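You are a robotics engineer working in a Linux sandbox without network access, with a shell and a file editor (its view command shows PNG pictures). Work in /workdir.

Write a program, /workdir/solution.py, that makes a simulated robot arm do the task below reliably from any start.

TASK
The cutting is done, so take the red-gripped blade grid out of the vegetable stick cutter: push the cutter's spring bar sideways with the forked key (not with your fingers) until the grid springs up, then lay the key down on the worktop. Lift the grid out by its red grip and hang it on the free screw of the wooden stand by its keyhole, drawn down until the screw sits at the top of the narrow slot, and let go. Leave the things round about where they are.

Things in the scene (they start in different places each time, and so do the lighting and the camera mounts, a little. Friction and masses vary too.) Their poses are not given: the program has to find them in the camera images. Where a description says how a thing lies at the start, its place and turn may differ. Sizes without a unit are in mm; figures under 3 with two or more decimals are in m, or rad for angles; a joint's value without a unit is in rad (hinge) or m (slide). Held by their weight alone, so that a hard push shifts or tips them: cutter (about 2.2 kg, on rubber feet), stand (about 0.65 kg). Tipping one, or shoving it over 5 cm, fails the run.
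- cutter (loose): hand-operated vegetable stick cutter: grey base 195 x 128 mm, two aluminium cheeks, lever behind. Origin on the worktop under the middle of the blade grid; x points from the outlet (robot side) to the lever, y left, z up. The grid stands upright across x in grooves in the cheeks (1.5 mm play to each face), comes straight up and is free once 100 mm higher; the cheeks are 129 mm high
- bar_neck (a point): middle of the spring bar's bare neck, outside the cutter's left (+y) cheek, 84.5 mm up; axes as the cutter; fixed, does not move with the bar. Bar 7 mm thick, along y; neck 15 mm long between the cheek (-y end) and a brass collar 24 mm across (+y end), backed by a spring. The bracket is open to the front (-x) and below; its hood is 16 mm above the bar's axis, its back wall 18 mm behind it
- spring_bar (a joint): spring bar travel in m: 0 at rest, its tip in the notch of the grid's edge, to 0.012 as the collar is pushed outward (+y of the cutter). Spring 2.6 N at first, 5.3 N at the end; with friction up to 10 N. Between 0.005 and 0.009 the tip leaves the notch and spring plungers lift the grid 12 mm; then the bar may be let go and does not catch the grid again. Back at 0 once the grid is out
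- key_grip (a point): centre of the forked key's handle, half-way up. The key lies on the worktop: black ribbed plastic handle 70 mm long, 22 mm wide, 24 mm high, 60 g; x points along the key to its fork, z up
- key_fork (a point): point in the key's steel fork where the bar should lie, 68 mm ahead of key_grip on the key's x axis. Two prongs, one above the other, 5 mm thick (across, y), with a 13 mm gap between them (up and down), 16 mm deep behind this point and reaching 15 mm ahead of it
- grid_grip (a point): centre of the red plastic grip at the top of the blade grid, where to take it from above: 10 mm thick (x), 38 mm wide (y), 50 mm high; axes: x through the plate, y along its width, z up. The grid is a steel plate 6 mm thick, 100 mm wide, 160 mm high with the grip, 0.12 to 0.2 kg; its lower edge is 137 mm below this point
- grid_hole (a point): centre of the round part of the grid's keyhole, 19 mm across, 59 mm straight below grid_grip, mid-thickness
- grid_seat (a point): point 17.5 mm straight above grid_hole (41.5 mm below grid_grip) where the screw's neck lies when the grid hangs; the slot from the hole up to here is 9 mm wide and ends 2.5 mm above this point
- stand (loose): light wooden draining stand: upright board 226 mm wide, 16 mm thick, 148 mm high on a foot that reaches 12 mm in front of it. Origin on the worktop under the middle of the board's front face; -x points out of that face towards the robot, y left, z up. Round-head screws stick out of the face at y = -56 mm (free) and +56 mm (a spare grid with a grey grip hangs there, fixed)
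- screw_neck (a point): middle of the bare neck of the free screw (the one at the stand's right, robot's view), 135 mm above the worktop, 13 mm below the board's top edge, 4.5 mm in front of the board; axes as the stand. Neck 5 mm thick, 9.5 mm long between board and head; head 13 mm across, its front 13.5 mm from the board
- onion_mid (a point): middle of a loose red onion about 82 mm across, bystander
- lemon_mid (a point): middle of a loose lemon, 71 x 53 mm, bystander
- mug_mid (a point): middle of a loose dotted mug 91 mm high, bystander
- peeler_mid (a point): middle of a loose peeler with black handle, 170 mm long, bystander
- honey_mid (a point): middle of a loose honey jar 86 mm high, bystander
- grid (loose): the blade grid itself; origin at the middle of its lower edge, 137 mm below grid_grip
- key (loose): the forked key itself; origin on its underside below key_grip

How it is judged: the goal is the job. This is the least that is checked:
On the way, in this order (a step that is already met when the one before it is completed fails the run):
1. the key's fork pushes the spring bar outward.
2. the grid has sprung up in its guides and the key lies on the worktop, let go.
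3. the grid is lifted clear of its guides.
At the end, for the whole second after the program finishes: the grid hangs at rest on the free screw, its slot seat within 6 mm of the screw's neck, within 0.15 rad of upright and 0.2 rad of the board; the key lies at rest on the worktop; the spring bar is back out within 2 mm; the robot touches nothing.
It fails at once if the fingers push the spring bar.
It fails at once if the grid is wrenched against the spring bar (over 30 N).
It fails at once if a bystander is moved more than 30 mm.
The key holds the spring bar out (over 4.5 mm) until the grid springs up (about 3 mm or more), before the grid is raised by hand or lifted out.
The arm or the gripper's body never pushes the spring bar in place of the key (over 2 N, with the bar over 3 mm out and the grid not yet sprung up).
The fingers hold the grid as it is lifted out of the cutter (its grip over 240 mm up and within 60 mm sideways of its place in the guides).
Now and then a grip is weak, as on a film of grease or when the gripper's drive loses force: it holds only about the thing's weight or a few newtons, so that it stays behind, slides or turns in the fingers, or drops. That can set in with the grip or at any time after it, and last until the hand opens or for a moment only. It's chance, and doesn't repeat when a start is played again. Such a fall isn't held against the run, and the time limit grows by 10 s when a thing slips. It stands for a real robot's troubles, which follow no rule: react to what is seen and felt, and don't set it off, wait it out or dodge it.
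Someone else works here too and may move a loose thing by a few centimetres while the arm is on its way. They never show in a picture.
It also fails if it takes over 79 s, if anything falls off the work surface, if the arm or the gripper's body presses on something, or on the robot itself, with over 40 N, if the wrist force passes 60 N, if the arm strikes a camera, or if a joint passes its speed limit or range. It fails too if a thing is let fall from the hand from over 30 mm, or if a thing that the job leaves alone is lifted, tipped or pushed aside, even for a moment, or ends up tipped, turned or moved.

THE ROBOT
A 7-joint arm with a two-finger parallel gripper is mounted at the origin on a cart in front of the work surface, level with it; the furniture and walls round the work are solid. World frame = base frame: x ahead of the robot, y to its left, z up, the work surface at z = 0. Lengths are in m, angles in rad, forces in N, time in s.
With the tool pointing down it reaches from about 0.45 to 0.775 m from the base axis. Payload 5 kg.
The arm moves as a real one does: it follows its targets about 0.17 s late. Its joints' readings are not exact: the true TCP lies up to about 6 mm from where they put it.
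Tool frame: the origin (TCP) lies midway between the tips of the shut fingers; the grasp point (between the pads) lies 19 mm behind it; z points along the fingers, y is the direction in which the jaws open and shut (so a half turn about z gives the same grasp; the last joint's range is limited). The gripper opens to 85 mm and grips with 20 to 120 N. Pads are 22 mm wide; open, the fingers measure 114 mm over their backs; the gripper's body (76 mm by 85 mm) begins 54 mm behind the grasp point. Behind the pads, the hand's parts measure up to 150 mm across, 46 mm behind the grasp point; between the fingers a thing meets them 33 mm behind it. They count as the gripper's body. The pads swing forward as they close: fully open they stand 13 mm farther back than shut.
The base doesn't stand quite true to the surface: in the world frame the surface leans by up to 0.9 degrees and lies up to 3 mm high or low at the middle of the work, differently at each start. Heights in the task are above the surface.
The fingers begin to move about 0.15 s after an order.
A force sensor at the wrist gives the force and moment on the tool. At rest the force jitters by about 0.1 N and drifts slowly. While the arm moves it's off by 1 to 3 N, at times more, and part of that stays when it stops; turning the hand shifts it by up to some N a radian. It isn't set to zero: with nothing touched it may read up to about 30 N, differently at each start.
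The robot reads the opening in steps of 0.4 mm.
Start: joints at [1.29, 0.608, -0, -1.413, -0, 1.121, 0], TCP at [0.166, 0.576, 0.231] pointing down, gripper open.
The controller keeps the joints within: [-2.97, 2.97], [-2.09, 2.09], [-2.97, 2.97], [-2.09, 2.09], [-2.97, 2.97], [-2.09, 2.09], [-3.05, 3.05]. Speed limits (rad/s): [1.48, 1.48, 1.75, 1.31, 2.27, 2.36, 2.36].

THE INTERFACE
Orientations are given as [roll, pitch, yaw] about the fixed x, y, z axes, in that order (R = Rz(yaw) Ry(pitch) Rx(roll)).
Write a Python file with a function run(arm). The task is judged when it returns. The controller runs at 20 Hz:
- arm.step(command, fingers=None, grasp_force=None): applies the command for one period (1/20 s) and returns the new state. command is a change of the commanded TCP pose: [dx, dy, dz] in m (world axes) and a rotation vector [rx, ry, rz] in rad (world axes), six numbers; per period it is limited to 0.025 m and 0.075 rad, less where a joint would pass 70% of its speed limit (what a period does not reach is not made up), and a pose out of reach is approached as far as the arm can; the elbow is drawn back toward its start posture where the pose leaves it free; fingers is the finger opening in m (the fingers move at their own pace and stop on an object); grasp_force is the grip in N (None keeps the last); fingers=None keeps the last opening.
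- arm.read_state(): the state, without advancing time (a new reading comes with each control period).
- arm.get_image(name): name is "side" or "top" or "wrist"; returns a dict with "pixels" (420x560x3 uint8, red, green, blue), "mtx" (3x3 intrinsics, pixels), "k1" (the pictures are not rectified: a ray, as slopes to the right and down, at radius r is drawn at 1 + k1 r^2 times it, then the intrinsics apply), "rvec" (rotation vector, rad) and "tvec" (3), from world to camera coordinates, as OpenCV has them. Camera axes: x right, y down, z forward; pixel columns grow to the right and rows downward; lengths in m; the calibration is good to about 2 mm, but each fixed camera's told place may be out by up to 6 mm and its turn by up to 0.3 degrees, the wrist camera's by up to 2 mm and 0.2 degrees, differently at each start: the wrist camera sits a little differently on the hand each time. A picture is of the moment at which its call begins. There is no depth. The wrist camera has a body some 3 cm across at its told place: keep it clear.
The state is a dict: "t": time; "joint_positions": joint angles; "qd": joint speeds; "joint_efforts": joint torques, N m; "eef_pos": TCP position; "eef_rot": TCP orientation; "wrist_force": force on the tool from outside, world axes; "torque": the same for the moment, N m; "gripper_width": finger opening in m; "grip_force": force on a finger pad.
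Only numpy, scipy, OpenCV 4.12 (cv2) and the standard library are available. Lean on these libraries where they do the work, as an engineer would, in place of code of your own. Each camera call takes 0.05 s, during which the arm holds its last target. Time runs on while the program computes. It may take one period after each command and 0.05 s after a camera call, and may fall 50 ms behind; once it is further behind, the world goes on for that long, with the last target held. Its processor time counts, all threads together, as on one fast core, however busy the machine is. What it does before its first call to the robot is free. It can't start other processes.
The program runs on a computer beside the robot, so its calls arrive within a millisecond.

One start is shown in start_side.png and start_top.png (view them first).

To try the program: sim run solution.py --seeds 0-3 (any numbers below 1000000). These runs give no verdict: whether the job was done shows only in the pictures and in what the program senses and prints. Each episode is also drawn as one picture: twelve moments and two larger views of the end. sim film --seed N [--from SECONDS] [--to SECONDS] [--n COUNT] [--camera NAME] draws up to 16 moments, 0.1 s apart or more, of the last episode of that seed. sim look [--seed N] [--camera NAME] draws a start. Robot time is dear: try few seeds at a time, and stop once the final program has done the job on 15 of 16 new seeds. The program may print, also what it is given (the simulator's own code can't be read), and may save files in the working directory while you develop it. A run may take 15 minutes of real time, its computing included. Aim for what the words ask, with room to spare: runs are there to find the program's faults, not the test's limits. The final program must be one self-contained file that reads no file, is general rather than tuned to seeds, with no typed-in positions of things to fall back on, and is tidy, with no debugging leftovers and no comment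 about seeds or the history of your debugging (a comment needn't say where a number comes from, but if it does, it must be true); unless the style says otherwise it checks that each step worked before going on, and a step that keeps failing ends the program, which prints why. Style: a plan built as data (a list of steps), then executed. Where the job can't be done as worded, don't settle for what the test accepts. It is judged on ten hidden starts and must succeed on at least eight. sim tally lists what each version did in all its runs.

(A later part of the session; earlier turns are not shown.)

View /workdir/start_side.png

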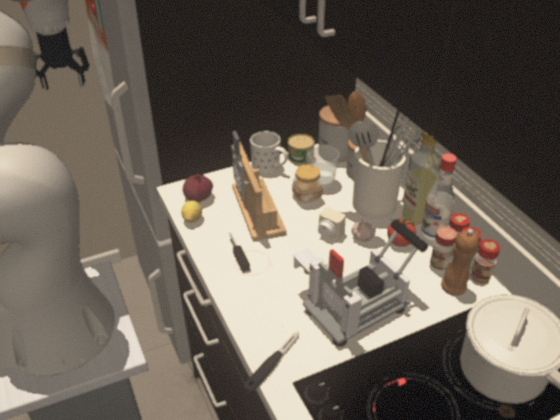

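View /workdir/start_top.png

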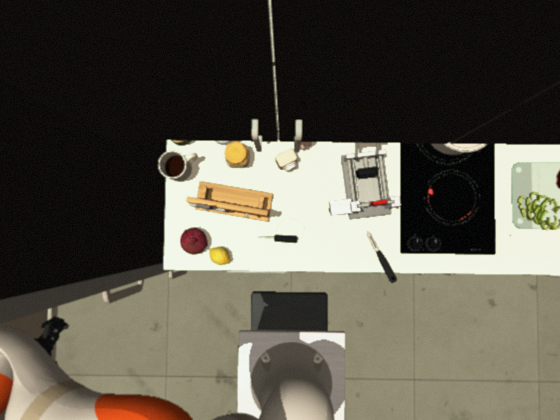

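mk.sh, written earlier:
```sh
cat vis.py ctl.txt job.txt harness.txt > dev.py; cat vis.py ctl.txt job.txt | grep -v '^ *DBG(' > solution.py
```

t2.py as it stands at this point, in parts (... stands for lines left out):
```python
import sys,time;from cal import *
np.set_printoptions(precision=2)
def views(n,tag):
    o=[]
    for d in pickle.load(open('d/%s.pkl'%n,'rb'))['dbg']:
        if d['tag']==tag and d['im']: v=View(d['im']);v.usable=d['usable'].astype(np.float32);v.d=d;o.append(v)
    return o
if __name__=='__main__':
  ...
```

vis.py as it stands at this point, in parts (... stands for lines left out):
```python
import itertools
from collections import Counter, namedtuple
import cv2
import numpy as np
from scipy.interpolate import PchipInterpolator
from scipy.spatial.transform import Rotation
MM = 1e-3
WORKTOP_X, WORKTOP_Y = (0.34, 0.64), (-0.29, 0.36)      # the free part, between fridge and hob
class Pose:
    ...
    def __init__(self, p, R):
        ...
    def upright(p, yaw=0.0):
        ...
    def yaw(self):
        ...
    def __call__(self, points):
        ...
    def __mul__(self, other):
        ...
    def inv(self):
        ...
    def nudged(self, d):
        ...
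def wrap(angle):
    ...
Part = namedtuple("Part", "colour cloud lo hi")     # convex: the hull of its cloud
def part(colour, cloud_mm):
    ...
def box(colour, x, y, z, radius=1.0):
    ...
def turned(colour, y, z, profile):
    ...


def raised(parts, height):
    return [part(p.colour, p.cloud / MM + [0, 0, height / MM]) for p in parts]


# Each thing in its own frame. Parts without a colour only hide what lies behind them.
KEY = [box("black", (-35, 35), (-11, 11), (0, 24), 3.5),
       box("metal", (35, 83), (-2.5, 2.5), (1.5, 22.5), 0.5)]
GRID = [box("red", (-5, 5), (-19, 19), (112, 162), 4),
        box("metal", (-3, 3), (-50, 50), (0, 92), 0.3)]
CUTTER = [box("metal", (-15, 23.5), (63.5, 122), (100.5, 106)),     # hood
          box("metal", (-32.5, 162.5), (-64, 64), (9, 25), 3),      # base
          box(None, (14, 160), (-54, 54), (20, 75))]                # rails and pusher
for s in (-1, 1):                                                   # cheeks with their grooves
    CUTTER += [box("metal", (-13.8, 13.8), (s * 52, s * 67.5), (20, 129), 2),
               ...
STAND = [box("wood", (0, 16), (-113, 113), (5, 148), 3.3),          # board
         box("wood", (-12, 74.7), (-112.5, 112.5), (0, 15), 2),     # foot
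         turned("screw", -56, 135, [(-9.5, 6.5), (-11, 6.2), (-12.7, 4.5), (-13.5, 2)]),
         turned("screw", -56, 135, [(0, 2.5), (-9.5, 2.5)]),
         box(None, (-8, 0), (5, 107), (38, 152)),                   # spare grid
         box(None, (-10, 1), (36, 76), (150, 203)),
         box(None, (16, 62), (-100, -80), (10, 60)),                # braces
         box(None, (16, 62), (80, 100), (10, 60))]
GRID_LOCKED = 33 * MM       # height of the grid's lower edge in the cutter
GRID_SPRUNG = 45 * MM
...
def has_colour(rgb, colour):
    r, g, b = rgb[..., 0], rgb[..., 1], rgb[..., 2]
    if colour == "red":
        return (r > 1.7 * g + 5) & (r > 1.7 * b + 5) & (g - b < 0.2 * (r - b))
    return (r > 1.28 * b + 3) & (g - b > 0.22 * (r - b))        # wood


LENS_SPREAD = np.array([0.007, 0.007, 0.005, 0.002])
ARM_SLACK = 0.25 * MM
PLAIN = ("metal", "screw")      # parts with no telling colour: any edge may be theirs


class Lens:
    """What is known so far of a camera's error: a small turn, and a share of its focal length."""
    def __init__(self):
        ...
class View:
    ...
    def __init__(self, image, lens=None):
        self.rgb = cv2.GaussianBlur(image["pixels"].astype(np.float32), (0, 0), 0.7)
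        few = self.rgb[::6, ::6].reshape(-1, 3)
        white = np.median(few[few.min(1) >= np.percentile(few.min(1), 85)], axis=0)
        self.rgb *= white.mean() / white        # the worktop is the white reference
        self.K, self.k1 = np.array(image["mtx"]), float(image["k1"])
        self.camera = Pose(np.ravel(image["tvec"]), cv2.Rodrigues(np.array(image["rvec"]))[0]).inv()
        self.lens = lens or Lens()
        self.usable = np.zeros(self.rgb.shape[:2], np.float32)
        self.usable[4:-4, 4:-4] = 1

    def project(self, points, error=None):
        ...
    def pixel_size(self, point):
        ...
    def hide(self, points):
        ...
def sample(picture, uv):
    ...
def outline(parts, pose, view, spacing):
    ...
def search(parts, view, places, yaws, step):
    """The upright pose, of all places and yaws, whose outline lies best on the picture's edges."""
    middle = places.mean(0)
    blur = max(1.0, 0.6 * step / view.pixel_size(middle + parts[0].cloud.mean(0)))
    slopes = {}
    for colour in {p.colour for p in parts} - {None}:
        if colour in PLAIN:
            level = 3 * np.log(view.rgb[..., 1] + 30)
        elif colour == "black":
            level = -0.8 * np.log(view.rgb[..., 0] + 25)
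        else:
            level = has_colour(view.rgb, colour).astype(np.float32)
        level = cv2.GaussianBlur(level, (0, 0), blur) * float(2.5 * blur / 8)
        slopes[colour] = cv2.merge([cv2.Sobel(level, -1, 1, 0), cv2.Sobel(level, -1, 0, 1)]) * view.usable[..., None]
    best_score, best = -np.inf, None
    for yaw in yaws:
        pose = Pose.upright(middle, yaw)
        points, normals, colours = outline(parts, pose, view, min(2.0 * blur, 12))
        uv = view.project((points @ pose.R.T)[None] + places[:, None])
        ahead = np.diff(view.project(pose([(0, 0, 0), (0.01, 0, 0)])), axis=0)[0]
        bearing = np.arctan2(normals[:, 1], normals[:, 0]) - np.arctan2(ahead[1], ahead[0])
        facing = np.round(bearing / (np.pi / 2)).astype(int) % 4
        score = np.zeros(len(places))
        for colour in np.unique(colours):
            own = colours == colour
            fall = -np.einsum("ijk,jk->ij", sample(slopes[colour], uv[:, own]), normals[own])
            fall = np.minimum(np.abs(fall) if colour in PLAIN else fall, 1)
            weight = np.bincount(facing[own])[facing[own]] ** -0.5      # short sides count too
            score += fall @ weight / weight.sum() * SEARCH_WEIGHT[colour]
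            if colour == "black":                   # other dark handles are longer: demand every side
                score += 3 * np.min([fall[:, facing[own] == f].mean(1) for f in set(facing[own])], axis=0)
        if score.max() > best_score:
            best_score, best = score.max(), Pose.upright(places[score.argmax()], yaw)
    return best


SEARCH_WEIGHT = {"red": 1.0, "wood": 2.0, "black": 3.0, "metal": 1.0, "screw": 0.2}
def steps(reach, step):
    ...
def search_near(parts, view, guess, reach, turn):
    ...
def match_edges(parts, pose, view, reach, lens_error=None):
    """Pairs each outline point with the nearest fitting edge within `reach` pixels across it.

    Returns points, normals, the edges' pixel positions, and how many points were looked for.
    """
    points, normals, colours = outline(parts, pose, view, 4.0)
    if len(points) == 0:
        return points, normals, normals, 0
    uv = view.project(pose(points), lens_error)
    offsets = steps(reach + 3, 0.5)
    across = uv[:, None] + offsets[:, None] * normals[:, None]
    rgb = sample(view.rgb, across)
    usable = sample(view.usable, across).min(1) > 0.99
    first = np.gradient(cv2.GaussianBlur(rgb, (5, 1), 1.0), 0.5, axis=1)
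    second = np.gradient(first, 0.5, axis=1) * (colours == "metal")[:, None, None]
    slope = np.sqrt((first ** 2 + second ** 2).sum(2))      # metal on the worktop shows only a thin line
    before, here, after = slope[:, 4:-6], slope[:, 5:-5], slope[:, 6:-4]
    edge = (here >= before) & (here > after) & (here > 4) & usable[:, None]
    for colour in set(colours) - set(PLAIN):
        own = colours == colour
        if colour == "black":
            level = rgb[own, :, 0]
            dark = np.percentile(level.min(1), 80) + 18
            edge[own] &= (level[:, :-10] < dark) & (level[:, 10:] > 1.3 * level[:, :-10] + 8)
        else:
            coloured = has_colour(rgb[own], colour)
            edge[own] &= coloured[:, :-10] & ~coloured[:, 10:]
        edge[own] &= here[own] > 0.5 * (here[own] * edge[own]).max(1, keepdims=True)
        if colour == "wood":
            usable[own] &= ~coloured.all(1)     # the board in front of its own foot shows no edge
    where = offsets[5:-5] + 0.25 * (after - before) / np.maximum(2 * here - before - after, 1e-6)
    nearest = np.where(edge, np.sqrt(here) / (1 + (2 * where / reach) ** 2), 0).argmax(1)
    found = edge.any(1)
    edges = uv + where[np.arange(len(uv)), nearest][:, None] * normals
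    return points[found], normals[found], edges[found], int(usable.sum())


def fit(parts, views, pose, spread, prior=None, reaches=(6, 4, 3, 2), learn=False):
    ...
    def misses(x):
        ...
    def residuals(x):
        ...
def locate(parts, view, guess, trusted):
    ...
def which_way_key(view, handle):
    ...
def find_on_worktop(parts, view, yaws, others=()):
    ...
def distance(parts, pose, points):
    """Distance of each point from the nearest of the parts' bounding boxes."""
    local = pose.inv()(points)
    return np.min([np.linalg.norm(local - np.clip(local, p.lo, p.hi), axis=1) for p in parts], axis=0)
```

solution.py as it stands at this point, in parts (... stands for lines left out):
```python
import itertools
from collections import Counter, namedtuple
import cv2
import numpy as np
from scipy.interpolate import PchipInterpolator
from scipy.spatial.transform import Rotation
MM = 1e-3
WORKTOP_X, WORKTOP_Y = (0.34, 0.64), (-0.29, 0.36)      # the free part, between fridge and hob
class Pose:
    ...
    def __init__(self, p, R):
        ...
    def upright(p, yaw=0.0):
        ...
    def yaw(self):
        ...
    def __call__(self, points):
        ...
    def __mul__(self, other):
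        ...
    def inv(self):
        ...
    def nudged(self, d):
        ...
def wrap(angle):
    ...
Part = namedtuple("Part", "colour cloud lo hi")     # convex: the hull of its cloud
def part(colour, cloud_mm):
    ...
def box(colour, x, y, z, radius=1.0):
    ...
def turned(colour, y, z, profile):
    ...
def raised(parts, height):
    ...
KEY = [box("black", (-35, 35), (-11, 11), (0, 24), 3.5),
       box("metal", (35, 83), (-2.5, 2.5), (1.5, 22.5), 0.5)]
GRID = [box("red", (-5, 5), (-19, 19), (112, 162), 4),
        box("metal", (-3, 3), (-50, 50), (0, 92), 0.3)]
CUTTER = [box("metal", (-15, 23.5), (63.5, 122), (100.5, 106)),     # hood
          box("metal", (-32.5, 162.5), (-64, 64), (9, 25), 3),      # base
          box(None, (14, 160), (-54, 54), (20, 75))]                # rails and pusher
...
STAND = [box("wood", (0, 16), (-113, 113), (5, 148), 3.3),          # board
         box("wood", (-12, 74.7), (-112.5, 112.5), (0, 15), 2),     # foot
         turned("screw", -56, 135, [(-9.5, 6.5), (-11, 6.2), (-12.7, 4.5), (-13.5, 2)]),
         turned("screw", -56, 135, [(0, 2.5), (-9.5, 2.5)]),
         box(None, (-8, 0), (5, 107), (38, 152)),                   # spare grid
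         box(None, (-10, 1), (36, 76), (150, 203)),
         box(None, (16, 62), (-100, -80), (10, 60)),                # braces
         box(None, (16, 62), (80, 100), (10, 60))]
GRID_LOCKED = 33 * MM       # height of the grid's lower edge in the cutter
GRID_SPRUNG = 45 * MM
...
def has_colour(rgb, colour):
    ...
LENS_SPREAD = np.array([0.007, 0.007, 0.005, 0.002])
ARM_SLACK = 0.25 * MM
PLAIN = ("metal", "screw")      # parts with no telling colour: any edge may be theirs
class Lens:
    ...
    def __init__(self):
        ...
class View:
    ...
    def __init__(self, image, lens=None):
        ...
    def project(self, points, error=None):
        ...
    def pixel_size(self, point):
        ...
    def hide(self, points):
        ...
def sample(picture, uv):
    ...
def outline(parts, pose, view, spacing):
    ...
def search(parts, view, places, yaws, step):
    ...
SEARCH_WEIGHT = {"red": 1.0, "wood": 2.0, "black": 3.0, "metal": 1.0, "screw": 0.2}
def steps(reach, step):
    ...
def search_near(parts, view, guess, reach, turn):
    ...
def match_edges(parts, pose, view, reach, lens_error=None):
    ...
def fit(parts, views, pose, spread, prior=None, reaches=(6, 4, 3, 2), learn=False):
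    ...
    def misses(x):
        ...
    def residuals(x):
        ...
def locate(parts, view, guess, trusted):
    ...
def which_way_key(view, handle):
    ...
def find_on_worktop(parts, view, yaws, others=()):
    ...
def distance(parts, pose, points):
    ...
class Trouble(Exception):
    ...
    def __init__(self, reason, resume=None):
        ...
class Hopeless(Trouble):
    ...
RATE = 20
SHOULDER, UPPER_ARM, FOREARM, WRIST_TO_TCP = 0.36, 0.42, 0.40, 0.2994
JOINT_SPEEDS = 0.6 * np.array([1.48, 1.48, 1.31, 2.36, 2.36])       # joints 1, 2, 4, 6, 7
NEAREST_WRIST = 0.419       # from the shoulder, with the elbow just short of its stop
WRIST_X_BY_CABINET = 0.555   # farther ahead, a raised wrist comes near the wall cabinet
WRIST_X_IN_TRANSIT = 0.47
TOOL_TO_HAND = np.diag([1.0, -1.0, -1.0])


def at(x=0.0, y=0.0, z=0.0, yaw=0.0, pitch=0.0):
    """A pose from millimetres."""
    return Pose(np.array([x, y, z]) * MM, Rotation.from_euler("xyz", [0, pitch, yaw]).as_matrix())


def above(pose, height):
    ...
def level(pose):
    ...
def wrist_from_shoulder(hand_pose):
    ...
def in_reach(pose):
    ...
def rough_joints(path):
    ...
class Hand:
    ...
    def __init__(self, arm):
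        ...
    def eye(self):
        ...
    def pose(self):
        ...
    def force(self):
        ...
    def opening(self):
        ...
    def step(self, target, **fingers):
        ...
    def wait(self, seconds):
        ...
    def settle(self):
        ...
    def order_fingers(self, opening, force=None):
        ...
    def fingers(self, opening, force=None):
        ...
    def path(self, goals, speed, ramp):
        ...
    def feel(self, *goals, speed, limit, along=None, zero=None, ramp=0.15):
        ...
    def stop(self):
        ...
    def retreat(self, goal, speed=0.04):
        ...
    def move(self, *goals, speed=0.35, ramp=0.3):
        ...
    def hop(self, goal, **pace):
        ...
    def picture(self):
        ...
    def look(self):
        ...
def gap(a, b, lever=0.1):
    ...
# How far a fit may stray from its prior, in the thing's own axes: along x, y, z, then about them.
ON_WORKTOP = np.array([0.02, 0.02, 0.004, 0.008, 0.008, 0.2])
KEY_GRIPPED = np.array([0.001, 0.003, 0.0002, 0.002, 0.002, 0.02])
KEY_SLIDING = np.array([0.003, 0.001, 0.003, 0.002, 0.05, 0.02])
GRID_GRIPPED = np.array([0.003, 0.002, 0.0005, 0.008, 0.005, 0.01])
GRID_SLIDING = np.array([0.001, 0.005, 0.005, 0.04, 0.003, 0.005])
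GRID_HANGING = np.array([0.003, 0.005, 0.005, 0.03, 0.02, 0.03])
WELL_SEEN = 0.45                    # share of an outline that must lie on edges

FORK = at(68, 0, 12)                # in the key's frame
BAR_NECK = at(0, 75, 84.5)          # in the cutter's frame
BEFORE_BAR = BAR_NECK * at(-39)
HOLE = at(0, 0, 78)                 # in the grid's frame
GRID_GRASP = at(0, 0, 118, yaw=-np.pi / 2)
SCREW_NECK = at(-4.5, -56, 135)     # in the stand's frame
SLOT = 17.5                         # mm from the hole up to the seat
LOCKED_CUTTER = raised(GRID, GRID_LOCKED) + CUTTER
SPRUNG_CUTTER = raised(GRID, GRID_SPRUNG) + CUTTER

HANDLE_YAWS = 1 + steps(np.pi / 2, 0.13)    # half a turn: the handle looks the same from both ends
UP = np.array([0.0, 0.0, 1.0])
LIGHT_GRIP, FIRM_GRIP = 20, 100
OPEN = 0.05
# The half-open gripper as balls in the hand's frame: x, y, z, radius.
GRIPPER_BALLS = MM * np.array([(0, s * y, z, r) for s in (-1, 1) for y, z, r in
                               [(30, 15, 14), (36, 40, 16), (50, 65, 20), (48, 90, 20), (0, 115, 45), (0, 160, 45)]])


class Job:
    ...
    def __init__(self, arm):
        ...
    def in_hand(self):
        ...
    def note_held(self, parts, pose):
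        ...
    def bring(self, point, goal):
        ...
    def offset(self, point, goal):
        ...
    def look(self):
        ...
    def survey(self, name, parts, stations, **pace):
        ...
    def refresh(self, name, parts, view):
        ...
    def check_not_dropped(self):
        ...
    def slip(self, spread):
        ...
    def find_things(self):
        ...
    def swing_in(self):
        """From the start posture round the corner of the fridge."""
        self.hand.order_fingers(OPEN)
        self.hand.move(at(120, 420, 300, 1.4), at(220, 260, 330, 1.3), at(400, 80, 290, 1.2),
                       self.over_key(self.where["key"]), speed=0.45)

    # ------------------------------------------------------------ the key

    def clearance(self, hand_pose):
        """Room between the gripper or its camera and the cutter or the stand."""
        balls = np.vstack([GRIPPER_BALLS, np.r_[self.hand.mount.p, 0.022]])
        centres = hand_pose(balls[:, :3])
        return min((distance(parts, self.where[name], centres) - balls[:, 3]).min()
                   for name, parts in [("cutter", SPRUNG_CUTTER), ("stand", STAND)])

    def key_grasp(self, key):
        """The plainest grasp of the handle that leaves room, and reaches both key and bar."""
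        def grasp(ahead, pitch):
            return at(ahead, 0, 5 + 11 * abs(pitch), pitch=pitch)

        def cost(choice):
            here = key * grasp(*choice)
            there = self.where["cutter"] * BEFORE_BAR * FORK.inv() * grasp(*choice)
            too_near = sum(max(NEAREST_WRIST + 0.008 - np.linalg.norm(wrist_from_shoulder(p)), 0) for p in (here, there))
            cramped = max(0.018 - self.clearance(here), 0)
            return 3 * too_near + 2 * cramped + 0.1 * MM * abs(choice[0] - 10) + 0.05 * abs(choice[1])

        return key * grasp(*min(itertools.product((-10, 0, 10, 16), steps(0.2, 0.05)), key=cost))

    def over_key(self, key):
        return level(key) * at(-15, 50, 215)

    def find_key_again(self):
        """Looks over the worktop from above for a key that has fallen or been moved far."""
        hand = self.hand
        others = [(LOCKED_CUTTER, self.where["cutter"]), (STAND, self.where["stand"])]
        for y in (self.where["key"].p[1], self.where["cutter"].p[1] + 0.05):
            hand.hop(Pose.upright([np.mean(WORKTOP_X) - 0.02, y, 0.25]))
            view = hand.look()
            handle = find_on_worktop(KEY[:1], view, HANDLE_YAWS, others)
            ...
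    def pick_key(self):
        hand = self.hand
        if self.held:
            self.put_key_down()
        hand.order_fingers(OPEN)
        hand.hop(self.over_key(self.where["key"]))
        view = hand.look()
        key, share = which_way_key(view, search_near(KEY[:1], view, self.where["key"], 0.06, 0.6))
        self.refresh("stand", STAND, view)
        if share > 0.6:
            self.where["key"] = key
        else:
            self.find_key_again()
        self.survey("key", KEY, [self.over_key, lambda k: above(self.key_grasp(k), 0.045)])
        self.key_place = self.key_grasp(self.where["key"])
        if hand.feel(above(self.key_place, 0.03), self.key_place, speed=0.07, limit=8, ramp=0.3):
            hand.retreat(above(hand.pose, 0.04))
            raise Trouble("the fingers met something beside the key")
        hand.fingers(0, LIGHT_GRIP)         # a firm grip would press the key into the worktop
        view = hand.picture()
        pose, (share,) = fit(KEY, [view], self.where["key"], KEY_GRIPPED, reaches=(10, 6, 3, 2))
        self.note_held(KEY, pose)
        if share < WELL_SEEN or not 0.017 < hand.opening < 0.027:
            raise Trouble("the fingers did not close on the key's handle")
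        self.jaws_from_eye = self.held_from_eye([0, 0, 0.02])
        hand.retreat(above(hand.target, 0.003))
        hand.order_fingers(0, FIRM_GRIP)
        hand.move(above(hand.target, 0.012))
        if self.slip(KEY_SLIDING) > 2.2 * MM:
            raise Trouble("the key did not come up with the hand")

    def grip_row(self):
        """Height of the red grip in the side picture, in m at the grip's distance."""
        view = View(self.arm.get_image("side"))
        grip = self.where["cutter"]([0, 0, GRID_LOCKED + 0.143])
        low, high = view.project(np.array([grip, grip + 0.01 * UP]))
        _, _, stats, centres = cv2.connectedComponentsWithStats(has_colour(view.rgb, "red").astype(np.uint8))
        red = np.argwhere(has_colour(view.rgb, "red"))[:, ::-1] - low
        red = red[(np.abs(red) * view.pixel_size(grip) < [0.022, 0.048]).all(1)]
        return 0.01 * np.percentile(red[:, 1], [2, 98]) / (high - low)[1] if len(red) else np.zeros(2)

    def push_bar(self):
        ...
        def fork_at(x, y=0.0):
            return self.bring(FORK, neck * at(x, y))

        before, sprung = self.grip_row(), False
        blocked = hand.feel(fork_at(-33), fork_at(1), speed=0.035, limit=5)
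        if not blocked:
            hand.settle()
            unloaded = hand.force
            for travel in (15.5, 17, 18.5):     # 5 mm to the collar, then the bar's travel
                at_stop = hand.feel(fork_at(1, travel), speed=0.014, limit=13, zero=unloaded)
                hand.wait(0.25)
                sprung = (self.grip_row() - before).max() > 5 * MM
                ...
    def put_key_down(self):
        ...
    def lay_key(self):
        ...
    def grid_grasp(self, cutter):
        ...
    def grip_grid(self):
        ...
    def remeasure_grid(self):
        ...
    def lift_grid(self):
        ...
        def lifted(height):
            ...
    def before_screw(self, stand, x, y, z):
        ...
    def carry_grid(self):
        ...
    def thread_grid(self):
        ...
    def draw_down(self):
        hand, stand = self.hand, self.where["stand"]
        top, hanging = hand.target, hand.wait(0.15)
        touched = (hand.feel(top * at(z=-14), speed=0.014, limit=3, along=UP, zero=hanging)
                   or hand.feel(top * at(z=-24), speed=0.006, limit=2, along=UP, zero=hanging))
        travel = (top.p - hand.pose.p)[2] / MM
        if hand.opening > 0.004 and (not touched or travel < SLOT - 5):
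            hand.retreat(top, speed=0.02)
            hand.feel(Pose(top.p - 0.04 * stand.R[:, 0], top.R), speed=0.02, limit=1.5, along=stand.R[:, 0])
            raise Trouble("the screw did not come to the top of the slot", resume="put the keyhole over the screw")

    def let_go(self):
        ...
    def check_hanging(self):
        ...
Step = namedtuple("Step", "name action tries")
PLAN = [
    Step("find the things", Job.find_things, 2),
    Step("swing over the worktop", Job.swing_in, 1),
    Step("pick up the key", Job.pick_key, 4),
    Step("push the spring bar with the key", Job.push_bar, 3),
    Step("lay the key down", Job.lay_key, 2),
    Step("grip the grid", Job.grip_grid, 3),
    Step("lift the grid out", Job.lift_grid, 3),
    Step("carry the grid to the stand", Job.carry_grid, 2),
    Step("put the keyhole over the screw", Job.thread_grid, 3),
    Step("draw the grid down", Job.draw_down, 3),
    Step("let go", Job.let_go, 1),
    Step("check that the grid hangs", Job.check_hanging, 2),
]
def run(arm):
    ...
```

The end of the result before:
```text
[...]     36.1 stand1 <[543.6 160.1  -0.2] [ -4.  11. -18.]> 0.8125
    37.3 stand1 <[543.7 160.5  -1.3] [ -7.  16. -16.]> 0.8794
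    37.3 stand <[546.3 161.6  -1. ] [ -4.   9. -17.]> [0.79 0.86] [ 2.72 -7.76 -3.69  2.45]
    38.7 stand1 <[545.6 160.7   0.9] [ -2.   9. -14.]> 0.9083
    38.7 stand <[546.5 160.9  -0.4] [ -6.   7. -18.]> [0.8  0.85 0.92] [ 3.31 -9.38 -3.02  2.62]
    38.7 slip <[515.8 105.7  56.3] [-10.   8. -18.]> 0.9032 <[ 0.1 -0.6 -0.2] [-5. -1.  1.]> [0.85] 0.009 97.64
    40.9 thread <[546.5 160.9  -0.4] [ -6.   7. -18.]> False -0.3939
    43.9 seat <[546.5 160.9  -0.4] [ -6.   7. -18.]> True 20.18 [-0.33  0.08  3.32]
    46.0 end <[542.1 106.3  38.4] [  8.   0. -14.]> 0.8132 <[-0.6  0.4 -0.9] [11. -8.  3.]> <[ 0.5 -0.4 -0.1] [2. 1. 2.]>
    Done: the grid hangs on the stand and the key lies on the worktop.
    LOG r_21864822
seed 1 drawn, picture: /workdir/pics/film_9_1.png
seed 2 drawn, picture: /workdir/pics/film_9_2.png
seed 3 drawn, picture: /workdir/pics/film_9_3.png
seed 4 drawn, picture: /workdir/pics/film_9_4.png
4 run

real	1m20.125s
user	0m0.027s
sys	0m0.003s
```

```bash
cd /workdir; sed -i "s/v=View(d\['im'\]);v.usable/v=View(d['im']);v.lens.error=d.get('lens',np.zeros(4))*LENS;v.usable/; s/^def views(n,tag):/def views(n,tag,LENS=0):/" t2.py; cat > t5.py <<'E'
from t2 import *
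np.set_printoptions(precision=4)
R=['r_21864254','r_21865576','r_21864191','r_21864822']
def key(d): return [box("black", (-d['l'], d['l']), (-d['w'], d['w']), (0, 24), d['r']),box("metal", (35, d['t']), (-d['f'], d['f']), (12-d['h'], 12+d['h']), 0.5)]
for r in R:
    V=views(r,'key1');V=V[1:4] if r==R[1] else V
    calib(key,dict(l=35,w=11,r=3.5,t=83,f=2.5,h=10.5),Pose(*V[-1].d['pose']),V)
def cut(d): return [box("red", (-d['t'], d['t']), (-d['w'], d['w']), (d['z0'], d['z1']), d['r']),box("metal", (-3, 3), (-50, 50), (45, d['p']), 0.3)]+CUTTER
for r in R:
    V=views(r,'cutter1')
    calib(cut,dict(t=5,w=19,z0=145,z1=195,r=4,p=125),Pose(*V[1].d['pose']),V[:3])
    if len(V)>3:calib(cut,dict(t=5,w=19,z0=157,z1=207,r=4,p=137),Pose(*V[4].d['pose']),V[3:])
o=[]
for r,i in((R[0],0),(R[1],3),(R[3],0),(R[3],1)):
    v=views(r,'slip',1)[i];o.append(draw(KEY,Pose(*v.d['pose']),v,4)[160:1640,980:1340])
v=views(R[0],'key1',1)[0];o.append(draw(KEY,Pose(*v.d['pose']),v,8)[400:1880,2480:2840])
grid(o,5)
E
python3 t5.py
```

View /workdir/pics/a.png

```text
[0.4297 0.062  0.0021] [-0.005   0.0284  1.2536] cam [-0.0055  0.0095  0.0107 -9.5578  4.2921  1.0543] {'l': 34.7, 'w': 10.9, 'r': 5.1, 't': 82.6, 'f': 2.2, 'h': 15.1} 0.17658217182141236
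[ 0.4562  0.0499 -0.0008] [0.0131 0.     1.4647] cam [-0.0167 -2.6098  0.8871 -8.6799 -1.236  -0.6639] {'l': 34.6, 'w': 10.7, 'r': 5.1, 't': 82.5, 'f': 2.7, 'h': 9.4} 0.18496019122819543
[ 0.4528 -0.0065 -0.0015] [-0.0167 -0.0356  1.6133] cam [-0.026  -0.0064  0.0211 -8.1565 -0.6739  0.0793] {'l': 34.6, 'w': 10.8, 'r': 4.9, 't': 82.9, 'f': 2.5, 'h': 11.6} 0.15528167393778985
[0.4269 0.0029 0.0042] [0.0169 0.008  1.1653] cam [-0.0056  0.0118  0.0237 -7.8461  2.955   1.0622] {'l': 34.6, 'w': 10.8, 'r': 5.1, 't': 82.2, 'f': 2.4, 'h': 13.8} 0.1589452048980777
[ 0.537  -0.2056  0.0063] [-0.0049  0.0249  0.1944] cam [-0.2643 19.7368  0.3271 -9.3738  2.3728 -5.8631] {'t': 4.8, 'w': -16.0, 'z0': 146.7, 'z1': 189.0, 'r': 0.0, 'p': 130.2} 0.4766205808745927
[ 0.5578 -0.2002 -0.0019] [0.0171 0.019  0.1927] cam [ 0.7186 -0.0345  0.9694 -0.9897  4.3485 -0.8608] {'t': 5.0, 'w': 19.1, 'z0': 154.9, 'z1': 205.1, 'r': 3.6, 'p': 145.8} 0.29360693225793805
[ 0.5597 -0.2127 -0.0026] [-0.0051  0.0047 -0.1807] cam [ -0.5966  -1.501   -0.2676  -6.7418   8.6511 -10.2934] {'t': 1.8, 'w': 21.4, 'z0': 147.7, 'z1': 196.2, 'r': 3.4, 'p': 111.9} 0.43206109018428335
[ 0.5311 -0.1696 -0.0034] [-0.0046 -0.0052  0.0326] cam [-1.0788  0.2224  1.1659 -6.6129  8.1087 -2.9377] {'t': -4.9, 'w': 16.5, 'z0': 147.8, 'z1': 193.3, 'r': -0.0, 'p': 125.0} 0.44158613633594557
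[ 0.5318 -0.1675 -0.0042] [ 0.0135 -0.0075  0.0282] cam [-0.3047  0.1847  0.7092  1.219   6.5668 -0.0743] {'t': 5.1, 'w': 19.7, 'z0': 154.9, 'z1': 204.5, 'r': 4.1, 'p': 145.2} 0.32270931108191997
[ 0.525  -0.1344  0.0029] [-0.0164  0.0179 -0.1913] cam [ 0.0282  0.6827 -0.4142 -7.068   8.7109  0.3242] {'t': 5.2, 'w': 18.7, 'z0': 143.6, 'z1': 190.7, 'r': 3.6, 'p': 137.4} 0.37125678450929533
[ 0.5259 -0.1325  0.0015] [ 0.0035  0.0153 -0.1883] cam [ 0.0397  0.4931 -0.7074  4.3248  4.5678 -2.6325] {'t': 5.0, 'w': 19.2, 'z0': 154.7, 'z1': 205.1, 'r': 3.8, 'p': 145.7} 0.3430106820540264
```

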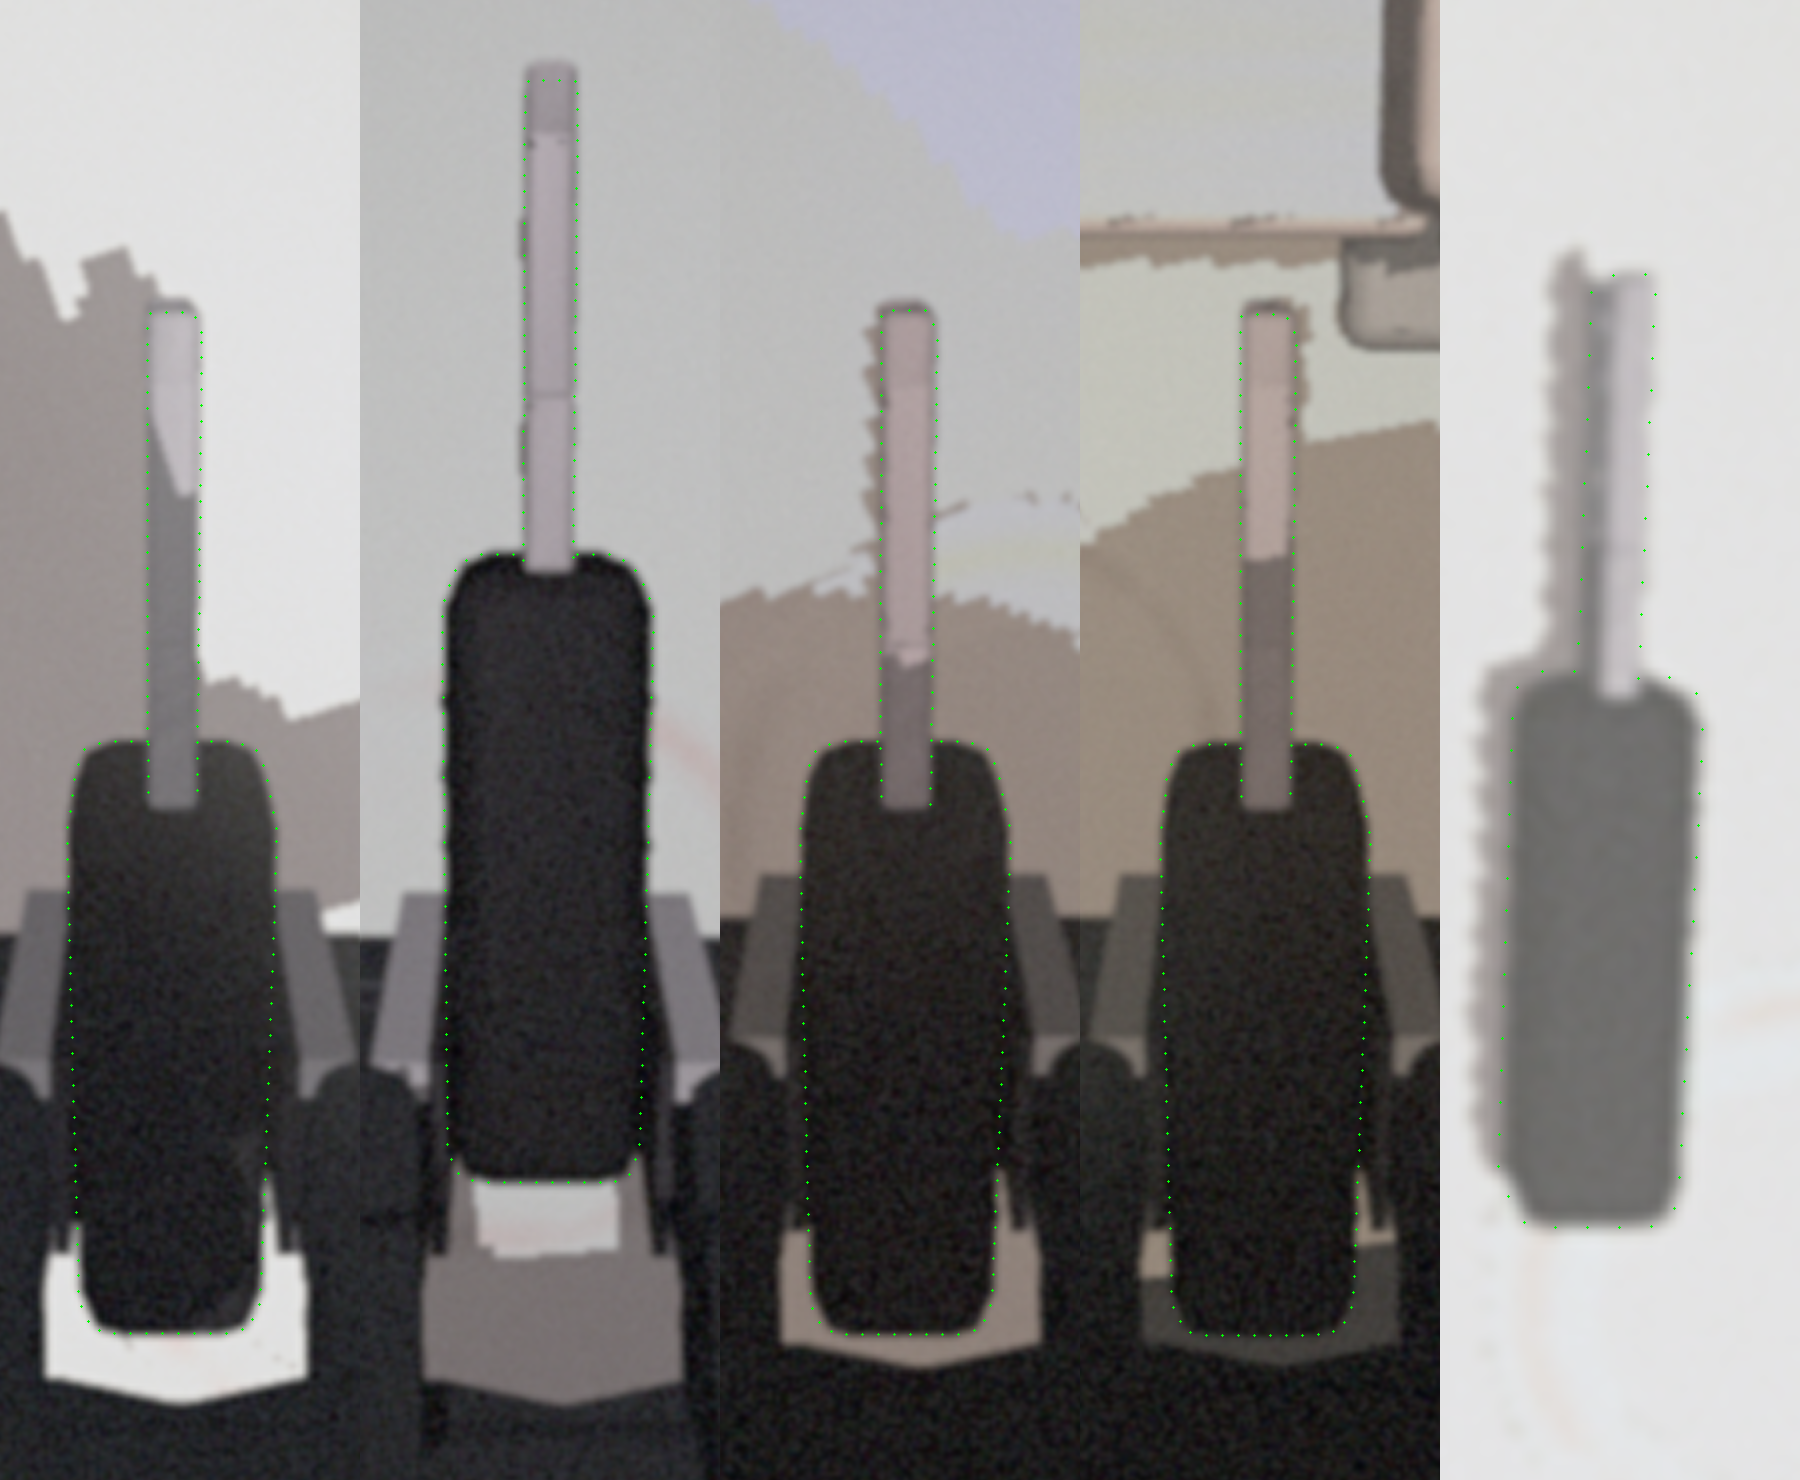

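```bash
cd /workdir; python3 - <<'E'
def rep(s,a,b):
    assert a in s,a
    return s.replace(a,b)
s=open('vis.py').read()
s=rep(s,'(-35, 35), (-11, 11), (0, 24), 3.5)','(-34.7, 34.7), (-10.9, 10.9), (0, 24), 5)')
s=rep(s,'(35, 83), (-2.5, 2.5), (1.5, 22.5)','(34.7, 83), (-2.5, 2.5), (1, 23)')
s=rep(s,'(112, 162), 4)','(110, 160), 3.8)');s=rep(s,'(0, 92), 0.3','(0, 100.5), 0.3');s=rep(s,'= 33 * MM','= 35 * MM')
s=rep(s,'''        white = np.median(few[few.min(1) >= np.percentile(few.min(1), 85)], axis=0)
''','''        white = np.median(few[few.min(1) >= np.percentile(few.min(1), 75)], axis=0)
''')
s=rep(s,'''LENS_SPREAD =''','''def warmth(rgb):
    """Red over blue, on a log scale: high for wood, whether lit or in shadow."""
    return np.log((rgb[..., 0] + 8) / (rgb[..., 2] + 8))


LENS_SPREAD =''')
s=rep(s,'''        else:
            level = has_colour''','''        elif colour == "wood":
            level = np.clip(2 * warmth(view.rgb), 0, 1.2)
        else:
            level = has_colour''')
s=rep(s,'''        else:
            coloured = has_colour(rgb[own], colour)''','''        elif colour == "wood":
            level = warmth(rgb[own])
            wood = max(np.percentile(level[:, 0], 70), 0.3)
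            edge[own] &= (level[:, :-10] > 0.55 * wood) & (level[:, :-10] - level[:, 10:] > 0.33 * wood)
            usable[own] &= edge[own].any(1) | (level.min(1) < 0.55 * wood)      # wood before wood shows no edge
        else:
            coloured = has_colour(rgb[own], colour)''')
s=rep(s,'''        if colour == "wood":
            usable[own] &= ~coloured.all(1)     # the board in front of its own foot shows no edge
''','')
open('vis.py','w').write(s)
s=open('job.txt').read()
a=s.index("OPEN = 0.05");b=s.index("class Job")
s=s[:a]+'''OPEN = 0.058
# The gripper, open that far, as balls in the hand's frame: x, y, z, radius.
GRIPPER_BALLS = MM * np.array([(0, 0, 125, 42), (0, 0, 160, 42)] + [
    (sx * x, sy * y, z, 8) for sx in (-1, 1) for sy in (-1, 1)
    for x, y, z in [(5, 36, 14), (10, 54, 52), (10, 58, 77), (10, 62, 102)]])


'''+s[b:]
a=s.index("    def clearance(");b=s.index("    def over_key")
s=s[:a]+'''    def clearance(self, hand_pose):
        """Room between the gripper or its camera and the cutter or the stand, on the way down to a pose."""
        balls = np.vstack([GRIPPER_BALLS, np.r_[self.hand.mount.p, 0.022]])
        centres = hand_pose(balls[:, :3]) + np.arange(0, 0.1, 0.02)[:, None, None] * UP
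        return min((distance(parts, self.where[name], centres) - balls[:, 3]).min()
                   for name, parts in [("cutter", SPRUNG_CUTTER), ("stand", STAND)])

    def key_grasp(self, key):
        """The plainest grasp of the handle that leaves room and reaches both key and bar.

        Returns the hand's pose and the key's once gripped: where it is cramped, the hand keeps
        to one side and the closing jaws draw the key over.
        """
        best_cost, best = np.inf, None
        for oddness, ahead, pitch, aside, roll in KEY_GRASPS:
            if oddness >= best_cost:
                break
            gripped = key * at(0, aside, 11 * abs(roll), roll=roll)
            grasp = at(ahead, 0, 5 + 11 * abs(pitch), pitch=pitch)
            here, there = gripped * grasp, self.where["cutter"] * BEFORE_BAR * FORK.inv() * grasp
            too_near = sum(max(NEAREST_WRIST + 0.003 - np.linalg.norm(wrist_from_shoulder(p)), 0) for p in (here, there))
            cost = oddness + (6 * too_near + 3 * max(0.012 - self.clearance(here), 0)) / MM
            if cost < best_cost:
                best_cost, best = cost, (here, gripped)
        return best

'''+s[b:]
s=rep(s,"HANDLE_YAWS = 1","""# Ways to take the key, plainest first: oddness, mm along the handle, pitch, mm to the side, roll.
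KEY_GRASPS = sorted((0.2 * abs(ahead - 8) + 50 * abs(pitch) + 0.5 * abs(aside) + 60 * abs(roll), ahead, pitch, aside, roll)
                    for ahead in (-10, 8, 16) for pitch in steps(0.21, 0.07)
                    for aside, roll in [(0, 0), (7, 0), (13, 0), (13, -0.08), (13, -0.16),
                                        (-7, 0), (-13, 0), (-13, 0.08), (-13, 0.16)])
HANDLE_YAWS = 1""")
a=s.index('        self.survey("key"');b=s.index("        if hand.feel(above(self.key_place, 0.03)")
s=s[:a]+'''        self.survey("key", KEY, [self.over_key, lambda k: above(self.key_grasp(k)[0], 0.04)])
        self.key_place, gripped = self.key_grasp(self.where["key"])
        DBG('grasp', None, None, self.where['key'].inv() * self.key_place, self.clearance(self.key_place))
'''+s[b:]
s=rep(s,'fit(KEY, [view], self.where["key"], KEY_GRIPPED','fit(KEY, [view], gripped, KEY_GRIPPED')
s=s.replace("2.2 * MM","SLIPPED").replace("3.5 * MM","SLIPPED").replace("WELL_SEEN = ","SLIPPED = 3.5 * MM                  # a smaller shift in the fingers cannot be told from noise\nWELL_SEEN = ")
s=rep(s,"        _, _, stats, centres = cv2.connectedComponentsWithStats(has_colour(view.rgb, \"red\").astype(np.uint8))\n","")
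s=rep(s,"np.percentile(red[:, 1], [2, 98]) / (high - low)[1] if len(red) else np.zeros(2)","np.array([red[:15, 1].mean(), red[-15:, 1].mean()]) / (high - low)[1] if len(red) else np.zeros(2)")
s=rep(s,".max() > 5 * MM",".max() > 4 * MM")
s=rep(s,'"""Height of the red grip in the side picture, in m at the grip\'s distance."""','"""Heights of the red grip\'s top and bottom, as the side camera sees them."""').replace("grip_row","grip_heights")
open('job.txt','w').write(s)
s=open('ctl.txt').read()
s=rep(s,"yaw=0.0, pitch=0.0)","yaw=0.0, pitch=0.0, roll=0.0)");s=rep(s,"[0, pitch, yaw]","[roll, pitch, yaw]")
open('ctl.txt','w').write(s)
s=open('vis.py').read()
s=rep(s,"p.lo, p.hi), axis=1) for p in parts]","p.lo, p.hi), axis=-1) for p in parts]")
open('vis.py','w').write(s)
E
sh mk.sh; cat > mkprobe.py <<'E'
s=open('dev.py').read()
s=s.replace("            unloaded = hand.force\n","            PROBE(hand, neck.R[:,2], 6, 'FORK z')\n            unloaded = hand.force\n")
s=s.replace("        top, hanging =","        PROBE(hand, stand.R[:,1], 10, 'HOLE y'); PROBE(hand, stand.R[:,2], 10, 'HOLE up',(1,))\n        top, hanging =")
s+='''
def PROBE(hand,d,L,tag,sg=(1,-1)):
    c=hand.target;o=[]
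    for s in sg:
        z=hand.wait(.2);r=hand.feel(Pose(c.p+s*d*L*MM,c.R),speed=.004,limit=1.0,along=-s*d,zero=z)
        o.append((r,round((hand.pose.p-c.p)@d*1000,2)));hand.retreat(c);hand.settle()
    print('PROBE',tag,o)
'''
open('probe.py','w').write(s)
E
python3 mkprobe.py; sim run probe.py --seeds 2,5,6,8 > out.txt; grep -E "seed|peaks|PROBE|seat|thread|grasp|slip|fail|Giving|Done|LOG|pushed|Error| key <|end" out.txt
```

```text
seed 2: ran (66.65 s, 1.75 s of it while the program computed)
  peaks (forces smoothed over 0.04 s; joint_speed as a share of its limit): {'wrist_N': 7.58, 'joint_speed': 0.59}; upsets: ['key was moved 19 mm at 5.2 s']
    0.6 top key <[446.5  63.5   0. ] [   0.    0. 1520.]>
    7.7 key <[456.1  47.    0.3] [   3.   -2. 1464.]> [0.95 0.97] [-9.91 -1.17  0.49 -0.02]
    9.2 key <[455.5  46.4   0.1] [   4.   -2. 1465.]> [0.94 0.99 0.98] [-12.69  -1.79  -0.69  -0.18]
    9.3 grasp <[ 8.  13.4  5.9] [-80.   0.   0.]> -0.002895
    12.0 slip <[442.5  47.8  14.3] [ -77.    8. 1455.]> 0.7778 <[-0.7  0.2 -1.6] [-0. 11. -2.]> [0.63] 0.0195 101
    17.2 slip <[ 466.  -117.3   68.7] [  -0.   22. -186.]> 0.6776 <[-0.7  0.2 -1.7] [-0. 11. -2.]> [0.51] 0.0195 101.1
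    PROBE FORK z [(True, np.float64(5.2)), (True, np.float64(-1.55))]
    24.7 pushed 15.5 [1.89 7.22] [-0.66 -5.03  0.25]
    26.2 slip <[ 466.7 -118.4   68.5] [  -2.   17. -182.]> 0.6863 <[-0.7  0.2 -1.5] [-0.  8. -2.]> [0.49] 0.0195 101.1
    41.7 slip <[ 559.9 -212.   110.8] [  11.   -8. -180.]> 0.8065 <[-0.2 -0.7  0.2] [-5.  1.  0.]> [0.86] 0.009 97.56
    45.2 slip <[404.7  97.  108.5] [  -7.    1. -124.]> 0.8182 <[-0.2  0.2 -3.1] [-7.  1.  3.]> [0.74] 0.009 97.59
    48.9 slip <[479.6  97.6  59.8] [  10.    3. -127.]> 0.8548 <[ 0.  -0.7  4.5] [9. 1. 2.]> [0.81] 0.009 97.58
    51.3 thread <[517.1 149.5  -1.4] [   1.    1. -129.]> False -0.3893
    PROBE HOLE y [(True, np.float64(7.95)), (True, np.float64(-6.44))]
    PROBE HOLE up [(True, np.float64(5.95))]
    63.2 seat <[517.1 149.5  -1.4] [   1.    1. -129.]> True 18.99 [-0.06  0.05  3.38]
    65.3 end <[504.5  95.6  35.4] [   9.   15. -129.]> 0.8298 <[-0.2  0.4 -3.9] [8. 8. 1.]> <[-0.2 -0.2  1.2] [ 1.  5. -1.]>
    Done: the grid hangs on the stand and the key lies on the worktop.
    LOG r_21899814
seed 5: ran (68.75 s, 1.2 s of it while the program computed)
  peaks (forces smoothed over 0.04 s; joint_speed as a share of its limit): {'wrist_N': 5.77, 'joint_speed': 0.58}
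    0.6 top key <[448.5  26.5   0. ] [   0.    0. 1390.]>
    5.8 key <[447.2  22.7  -1.8] [   6.   -1. 1374.]> [0.97 0.99] [-7.05 -1.26  0.61 -0.03]
    5.8 grasp <[-10.   0.   5.] [0. 0. 0.]> 0.01654
    8.7 slip <[447.4  23.   13. ] [   7.  -15. 1373.]> 0.8642 <[ 0.3  0.  -0.1] [  0. -14.  -0.]> [0.73] 0.0195 102.6
    13.7 slip <[461.9 -66.2  69.5] [ -0.  13. -96.]> 0.7901 <[-0.1 -0.  -0.5] [ 0.  3. -1.]> [0.7] 0.0195 102.9
    PROBE FORK z [(True, np.float64(3.05)), (True, np.float64(-3.87))]
    21.4 pushed 15.5 [8.94 7.74] [-0.45 -4.72  0.15]
    22.9 slip <[463.2 -66.4  69.5] [  0.  12. -98.]> 0.7901 <[-0.  -0.  -0.4] [ 0.  3. -1.]> [0.73] 0.0195 102.8
    'lift the grid out' failed, trying again: the grid slid in the fingers
    45.1 slip <[ 557.5 -153.7  108.9] [  7.  -7. -89.]> 0.9268 <[-0.4 -0.4 -0.3] [-5.  2.  2.]> [0.93] 0.009 97.6
    48.3 slip <[418.6  92.  109.8] [ -11.    1. -108.]> 0.8943 <[-0.2 -1.2 -0.4] [-11.   1.   2.]> [0.86] 0.009 97.63
    51.1 slip <[489.8  87.8  53.4] [ -10.    5. -110.]> 0.9512 <[-0.2 -1.2 -0.6] [-12.   2.   1.]> [0.93] 0.009 97.63
    53.2 thread <[526.6 141.4  -2.6] [   2.    3. -112.]> False -0.3944
    PROBE HOLE y [(True, np.float64(8.18)), (True, np.float64(-6.24))]
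    PROBE HOLE up [(True, np.float64(6.52))]
    65.3 seat <[526.6 141.4  -2.6] [   2.    3. -112.]> True 18.43 [-0.13 -0.02  4.03]
    67.5 end <[516.5  90.3  35. ] [  48.    4. -107.]> 0.8778 <[-0.2  0.5 -2.3] [44. -1.  4.]> <[ 0.  -0.4  0.6] [2. 3. 0.]>
    Done: the grid hangs on the stand and the key lies on the worktop.
    LOG r_21901421
seed 6: ran (85.75 s, 1.6 s of it while the program computed)
  peaks (forces smoothed over 0.04 s; joint_speed as a share of its limit): {'wrist_N': 10.98, 'joint_speed': 0.59}
    0.5 top key <[420. -45.   0.] [   0.    0. 1065.]>
    6.2 key <[418.  -44.8   5.4] [   4.   -1. 1071.]> [0.84 0.96] [-5.55  0.89  1.08  0.07]
    6.3 grasp <[ 8.  13.6  8.2] [-82. 209. -17.]> 0.006553
    9.0 slip <[407.  -40.5  19.7] [ -75.    9. 1118.]> 0.6443 <[-1.1  0.1 -1.5] [  0.   5. -10.]> [0.51] 0.0195 97.45
    13.6 slip <[ 393.5 -113.2   78.9] [ -6. -33. 200.]> 0.68 <[ 2.  -0.2  1.5] [  0. -49.  -1.]> [0.48] 0.0195 97.53
    'push the spring bar with the key' failed, trying again: the key has moved in the fingers
    13.7 slip <[ 393.6 -113.2   78.9] [ -6. -32. 200.]> 0.6733 <[ 2.1 -0.2  1.5] [  0. -48.  -1.]> [0.48] 0.0195 97.53
    23.8 key <[400.6 -38.9   5.3] [   5.   -0. 1175.]> [0.85 0.97] [-8.05  3.3  -7.36  0.57]
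    23.8 grasp <[ 8.  13.   7.3] [ -0. 210.   0.]> 0.01354
    26.6 slip <[390.  -35.3  20.5] [   5.   -1. 1227.]> 0.8079 <[0.4 0.1 0.2] [  0.  -1. -12.]> [0.63] 0.01912 99.64
    31.3 slip <[ 392.  -113.4   77.1] [ -5.  15. 191.]> 0.8054 <[0.1 0.  0. ] [  0.   0. -11.]> [0.61] 0.01912 99.79
    PROBE FORK z [(True, np.float64(4.6)), (True, np.float64(-2.34))]
    39.0 pushed 15.5 [8.28 8.46] [ 0.53 -4.84 -0.17]
    40.5 slip <[ 392.4 -113.4   76.7] [  1.  16. 190.]> 0.7718 <[0.1 0.  0. ] [  0.   0. -11.]> [0.6] 0.01912 99.65
    'lift the grid out' failed, trying again: the grid slid in the fingers
    62.3 slip <[ 511.7 -167.4  116.7] [  8.  15. 197.]> 0.8145 <[-0.  -0.1 -0.2] [-2. -0.  1.]> [0.83] 0.009 97.66
    65.4 slip <[403.3  84.3 110.7] [ -15.   -1. -119.]> 0.8306 <[ 0.1 -1.2 -1.4] [-15.  -1.   1.]> [0.73] 0.009 97.71
    68.2 slip <[478.7  83.4  59.2] [ -16.    8. -127.]> 0.8871 <[ 0.2 -1.2 -0.5] [-11.  -1.   1.]> [0.83] 0.009 97.71
    70.3 thread <[515.4 135.9   2.4] [  -6.    9. -128.]> False -0.4138
    PROBE HOLE y [(True, np.float64(7.95)), (True, np.float64(-6.56))]
    PROBE HOLE up [(True, np.float64(6.36))]
    82.3 seat <[515.4 135.9   2.4] [  -6.    9. -128.]> True 18.44 [0.   0.24 2.83]
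    84.4 end <[505.   83.   41.2] [  15.    8. -125.]> 0.9121 <[-1.   0.6 -0.8] [18. -9.  2.]> <[ 0.3 -0.2 -0.2] [3. 8. 1.]>
    Done: the grid hangs on the stand and the key lies on the worktop.
    LOG r_21903684
seed 8: ran (77.61 s, 0.96 s of it while the program computed)
  peaks (forces smoothed over 0.04 s; joint_speed as a share of its limit): {'wrist_N': 19.3, 'joint_speed': 0.59}; upsets: ['key was moved 16 mm at 4.9 s']
    0.5 top key <[458.  -93.5   0. ] [   0.    0. 1195.]>
    5.8 key <[462.4 -93.8  -1.6] [  -3.    0. 1185.]> [0.99 0.67] [ 3.13 14.13  2.31 -0.26]
    5.8 grasp <[-10.   13.4   5.9] [-80.   0.   0.]> 0.01381
    'pick up the key' failed, trying again: the fingers did not close on the key's handle
    7.6 slip <[453.1 -91.4   0.1] [ -83.    8. 1209.]> 0.1914 <[-0.9 -0.2  0.6] [-0.  5.  5.]> [0.16] 0.02287 19.71
    13.4 key <[454.8 -77.    0.5] [   0.    0. 1105.]> [0.96 0.99] [-6.43 -0.64  0.92  0.1 ]
    13.4 grasp <[-10.  13.   5.] [0. 0. 0.]> 0.01253
    16.3 slip <[442.9 -70.5  14.4] [  -1.   33. 1069.]> 0.7812 <[-0.4  0.1 -0.9] [-1. 32.  5.]> [0.67] 0.0195 100.9
    'pick up the key' failed, trying again: the key did not come up with the hand
    16.3 slip <[442.9 -70.5  14.5] [  -1.   32. 1070.]> 0.8063 <[-0.4  0.1 -0.8] [-1. 32.  5.]> [0.67] 0.0195 100.9
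    22.9 key <[443.6 -70.8   0.5] [  -1.    2. 1041.]> [0.99 0.98] [-8.44  0.34  1.64  0.14]
    22.9 grasp <[-10.   0.   5.] [0. 0. 0.]> 0.01448
    25.8 slip <[442.8 -70.6  14.6] [  -2.   30. 1035.]> 0.8075 <[-0.3  0.  -0.8] [-0. 29. -0.]> [0.67] 0.0195 102.6
    30.4 slip <[ 428.6 -128.2   72.5] [ -9.  27. 123.]> 0.7453 <[-0.1  0.1 -0.5] [ 0. 12. -5.]> [0.67] 0.0195 102.9
    PROBE FORK z [(True, np.float64(5.18)), (True, np.float64(-1.78))]
    38.1 pushed 15.5 [8.38 7.85] [-0.12 -4.88 -0.43]
    39.6 slip <[ 429.8 -128.5   72.3] [ -9.  28. 124.]> 0.7453 <[-0.2  0.  -0.5] [ 0. 13. -3.]> [0.66] 0.0195 102.9
    53.9 slip <[ 546.5 -189.9  114.5] [  9.  10. 128.]> 0.7742 <[ 0.1 -0.2  0.5] [-0. -0.  2.]> [0.88] 0.009 97.54
    57.3 slip <[372.   91.2 109.9] [-13.  -0. -78.]> 0.7984 <[ 0.1 -1.  -2.2] [-13.  -0.   2.]> [0.67] 0.009 97.58
    60.1 slip <[438.4  95.3  56.2] [ -16.    7. -101.]> 0.878 <[ 0.1 -1.3 -0.2] [-11.  -1.   2.]> [0.91] 0.009 97.6
    62.2 thread <[474.2 148.5  -1.1] [  -6.    7. -104.]> False -0.3949
    PROBE HOLE y [(True, np.float64(8.0)), (True, np.float64(-6.58))]
    PROBE HOLE up [(True, np.float64(6.54))]
    74.2 seat <[474.2 148.5  -1.1] [  -6.    7. -104.]> True 18.41 [-1.   -0.23  4.56]
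    76.3 end <[464.5  94.7  37.3] [  4.   8. -99.]> 0.8804 <[-0.5  0.8 -0.7] [ 7. -3.  7.]> <[ 0.4 -0.1 -0.6] [ 3.  4. -2.]>
    Done: the grid hangs on the stand and the key lies on the worktop.
    LOG r_21901620
seed 2 drawn, picture: /workdir/pics/film_13_2.png
seed 5 drawn, picture: /workdir/pics/film_13_5.png
seed 6 drawn, picture: /workdir/pics/film_13_6.png
seed 8 drawn, picture: /workdir/pics/film_13_8.png
```

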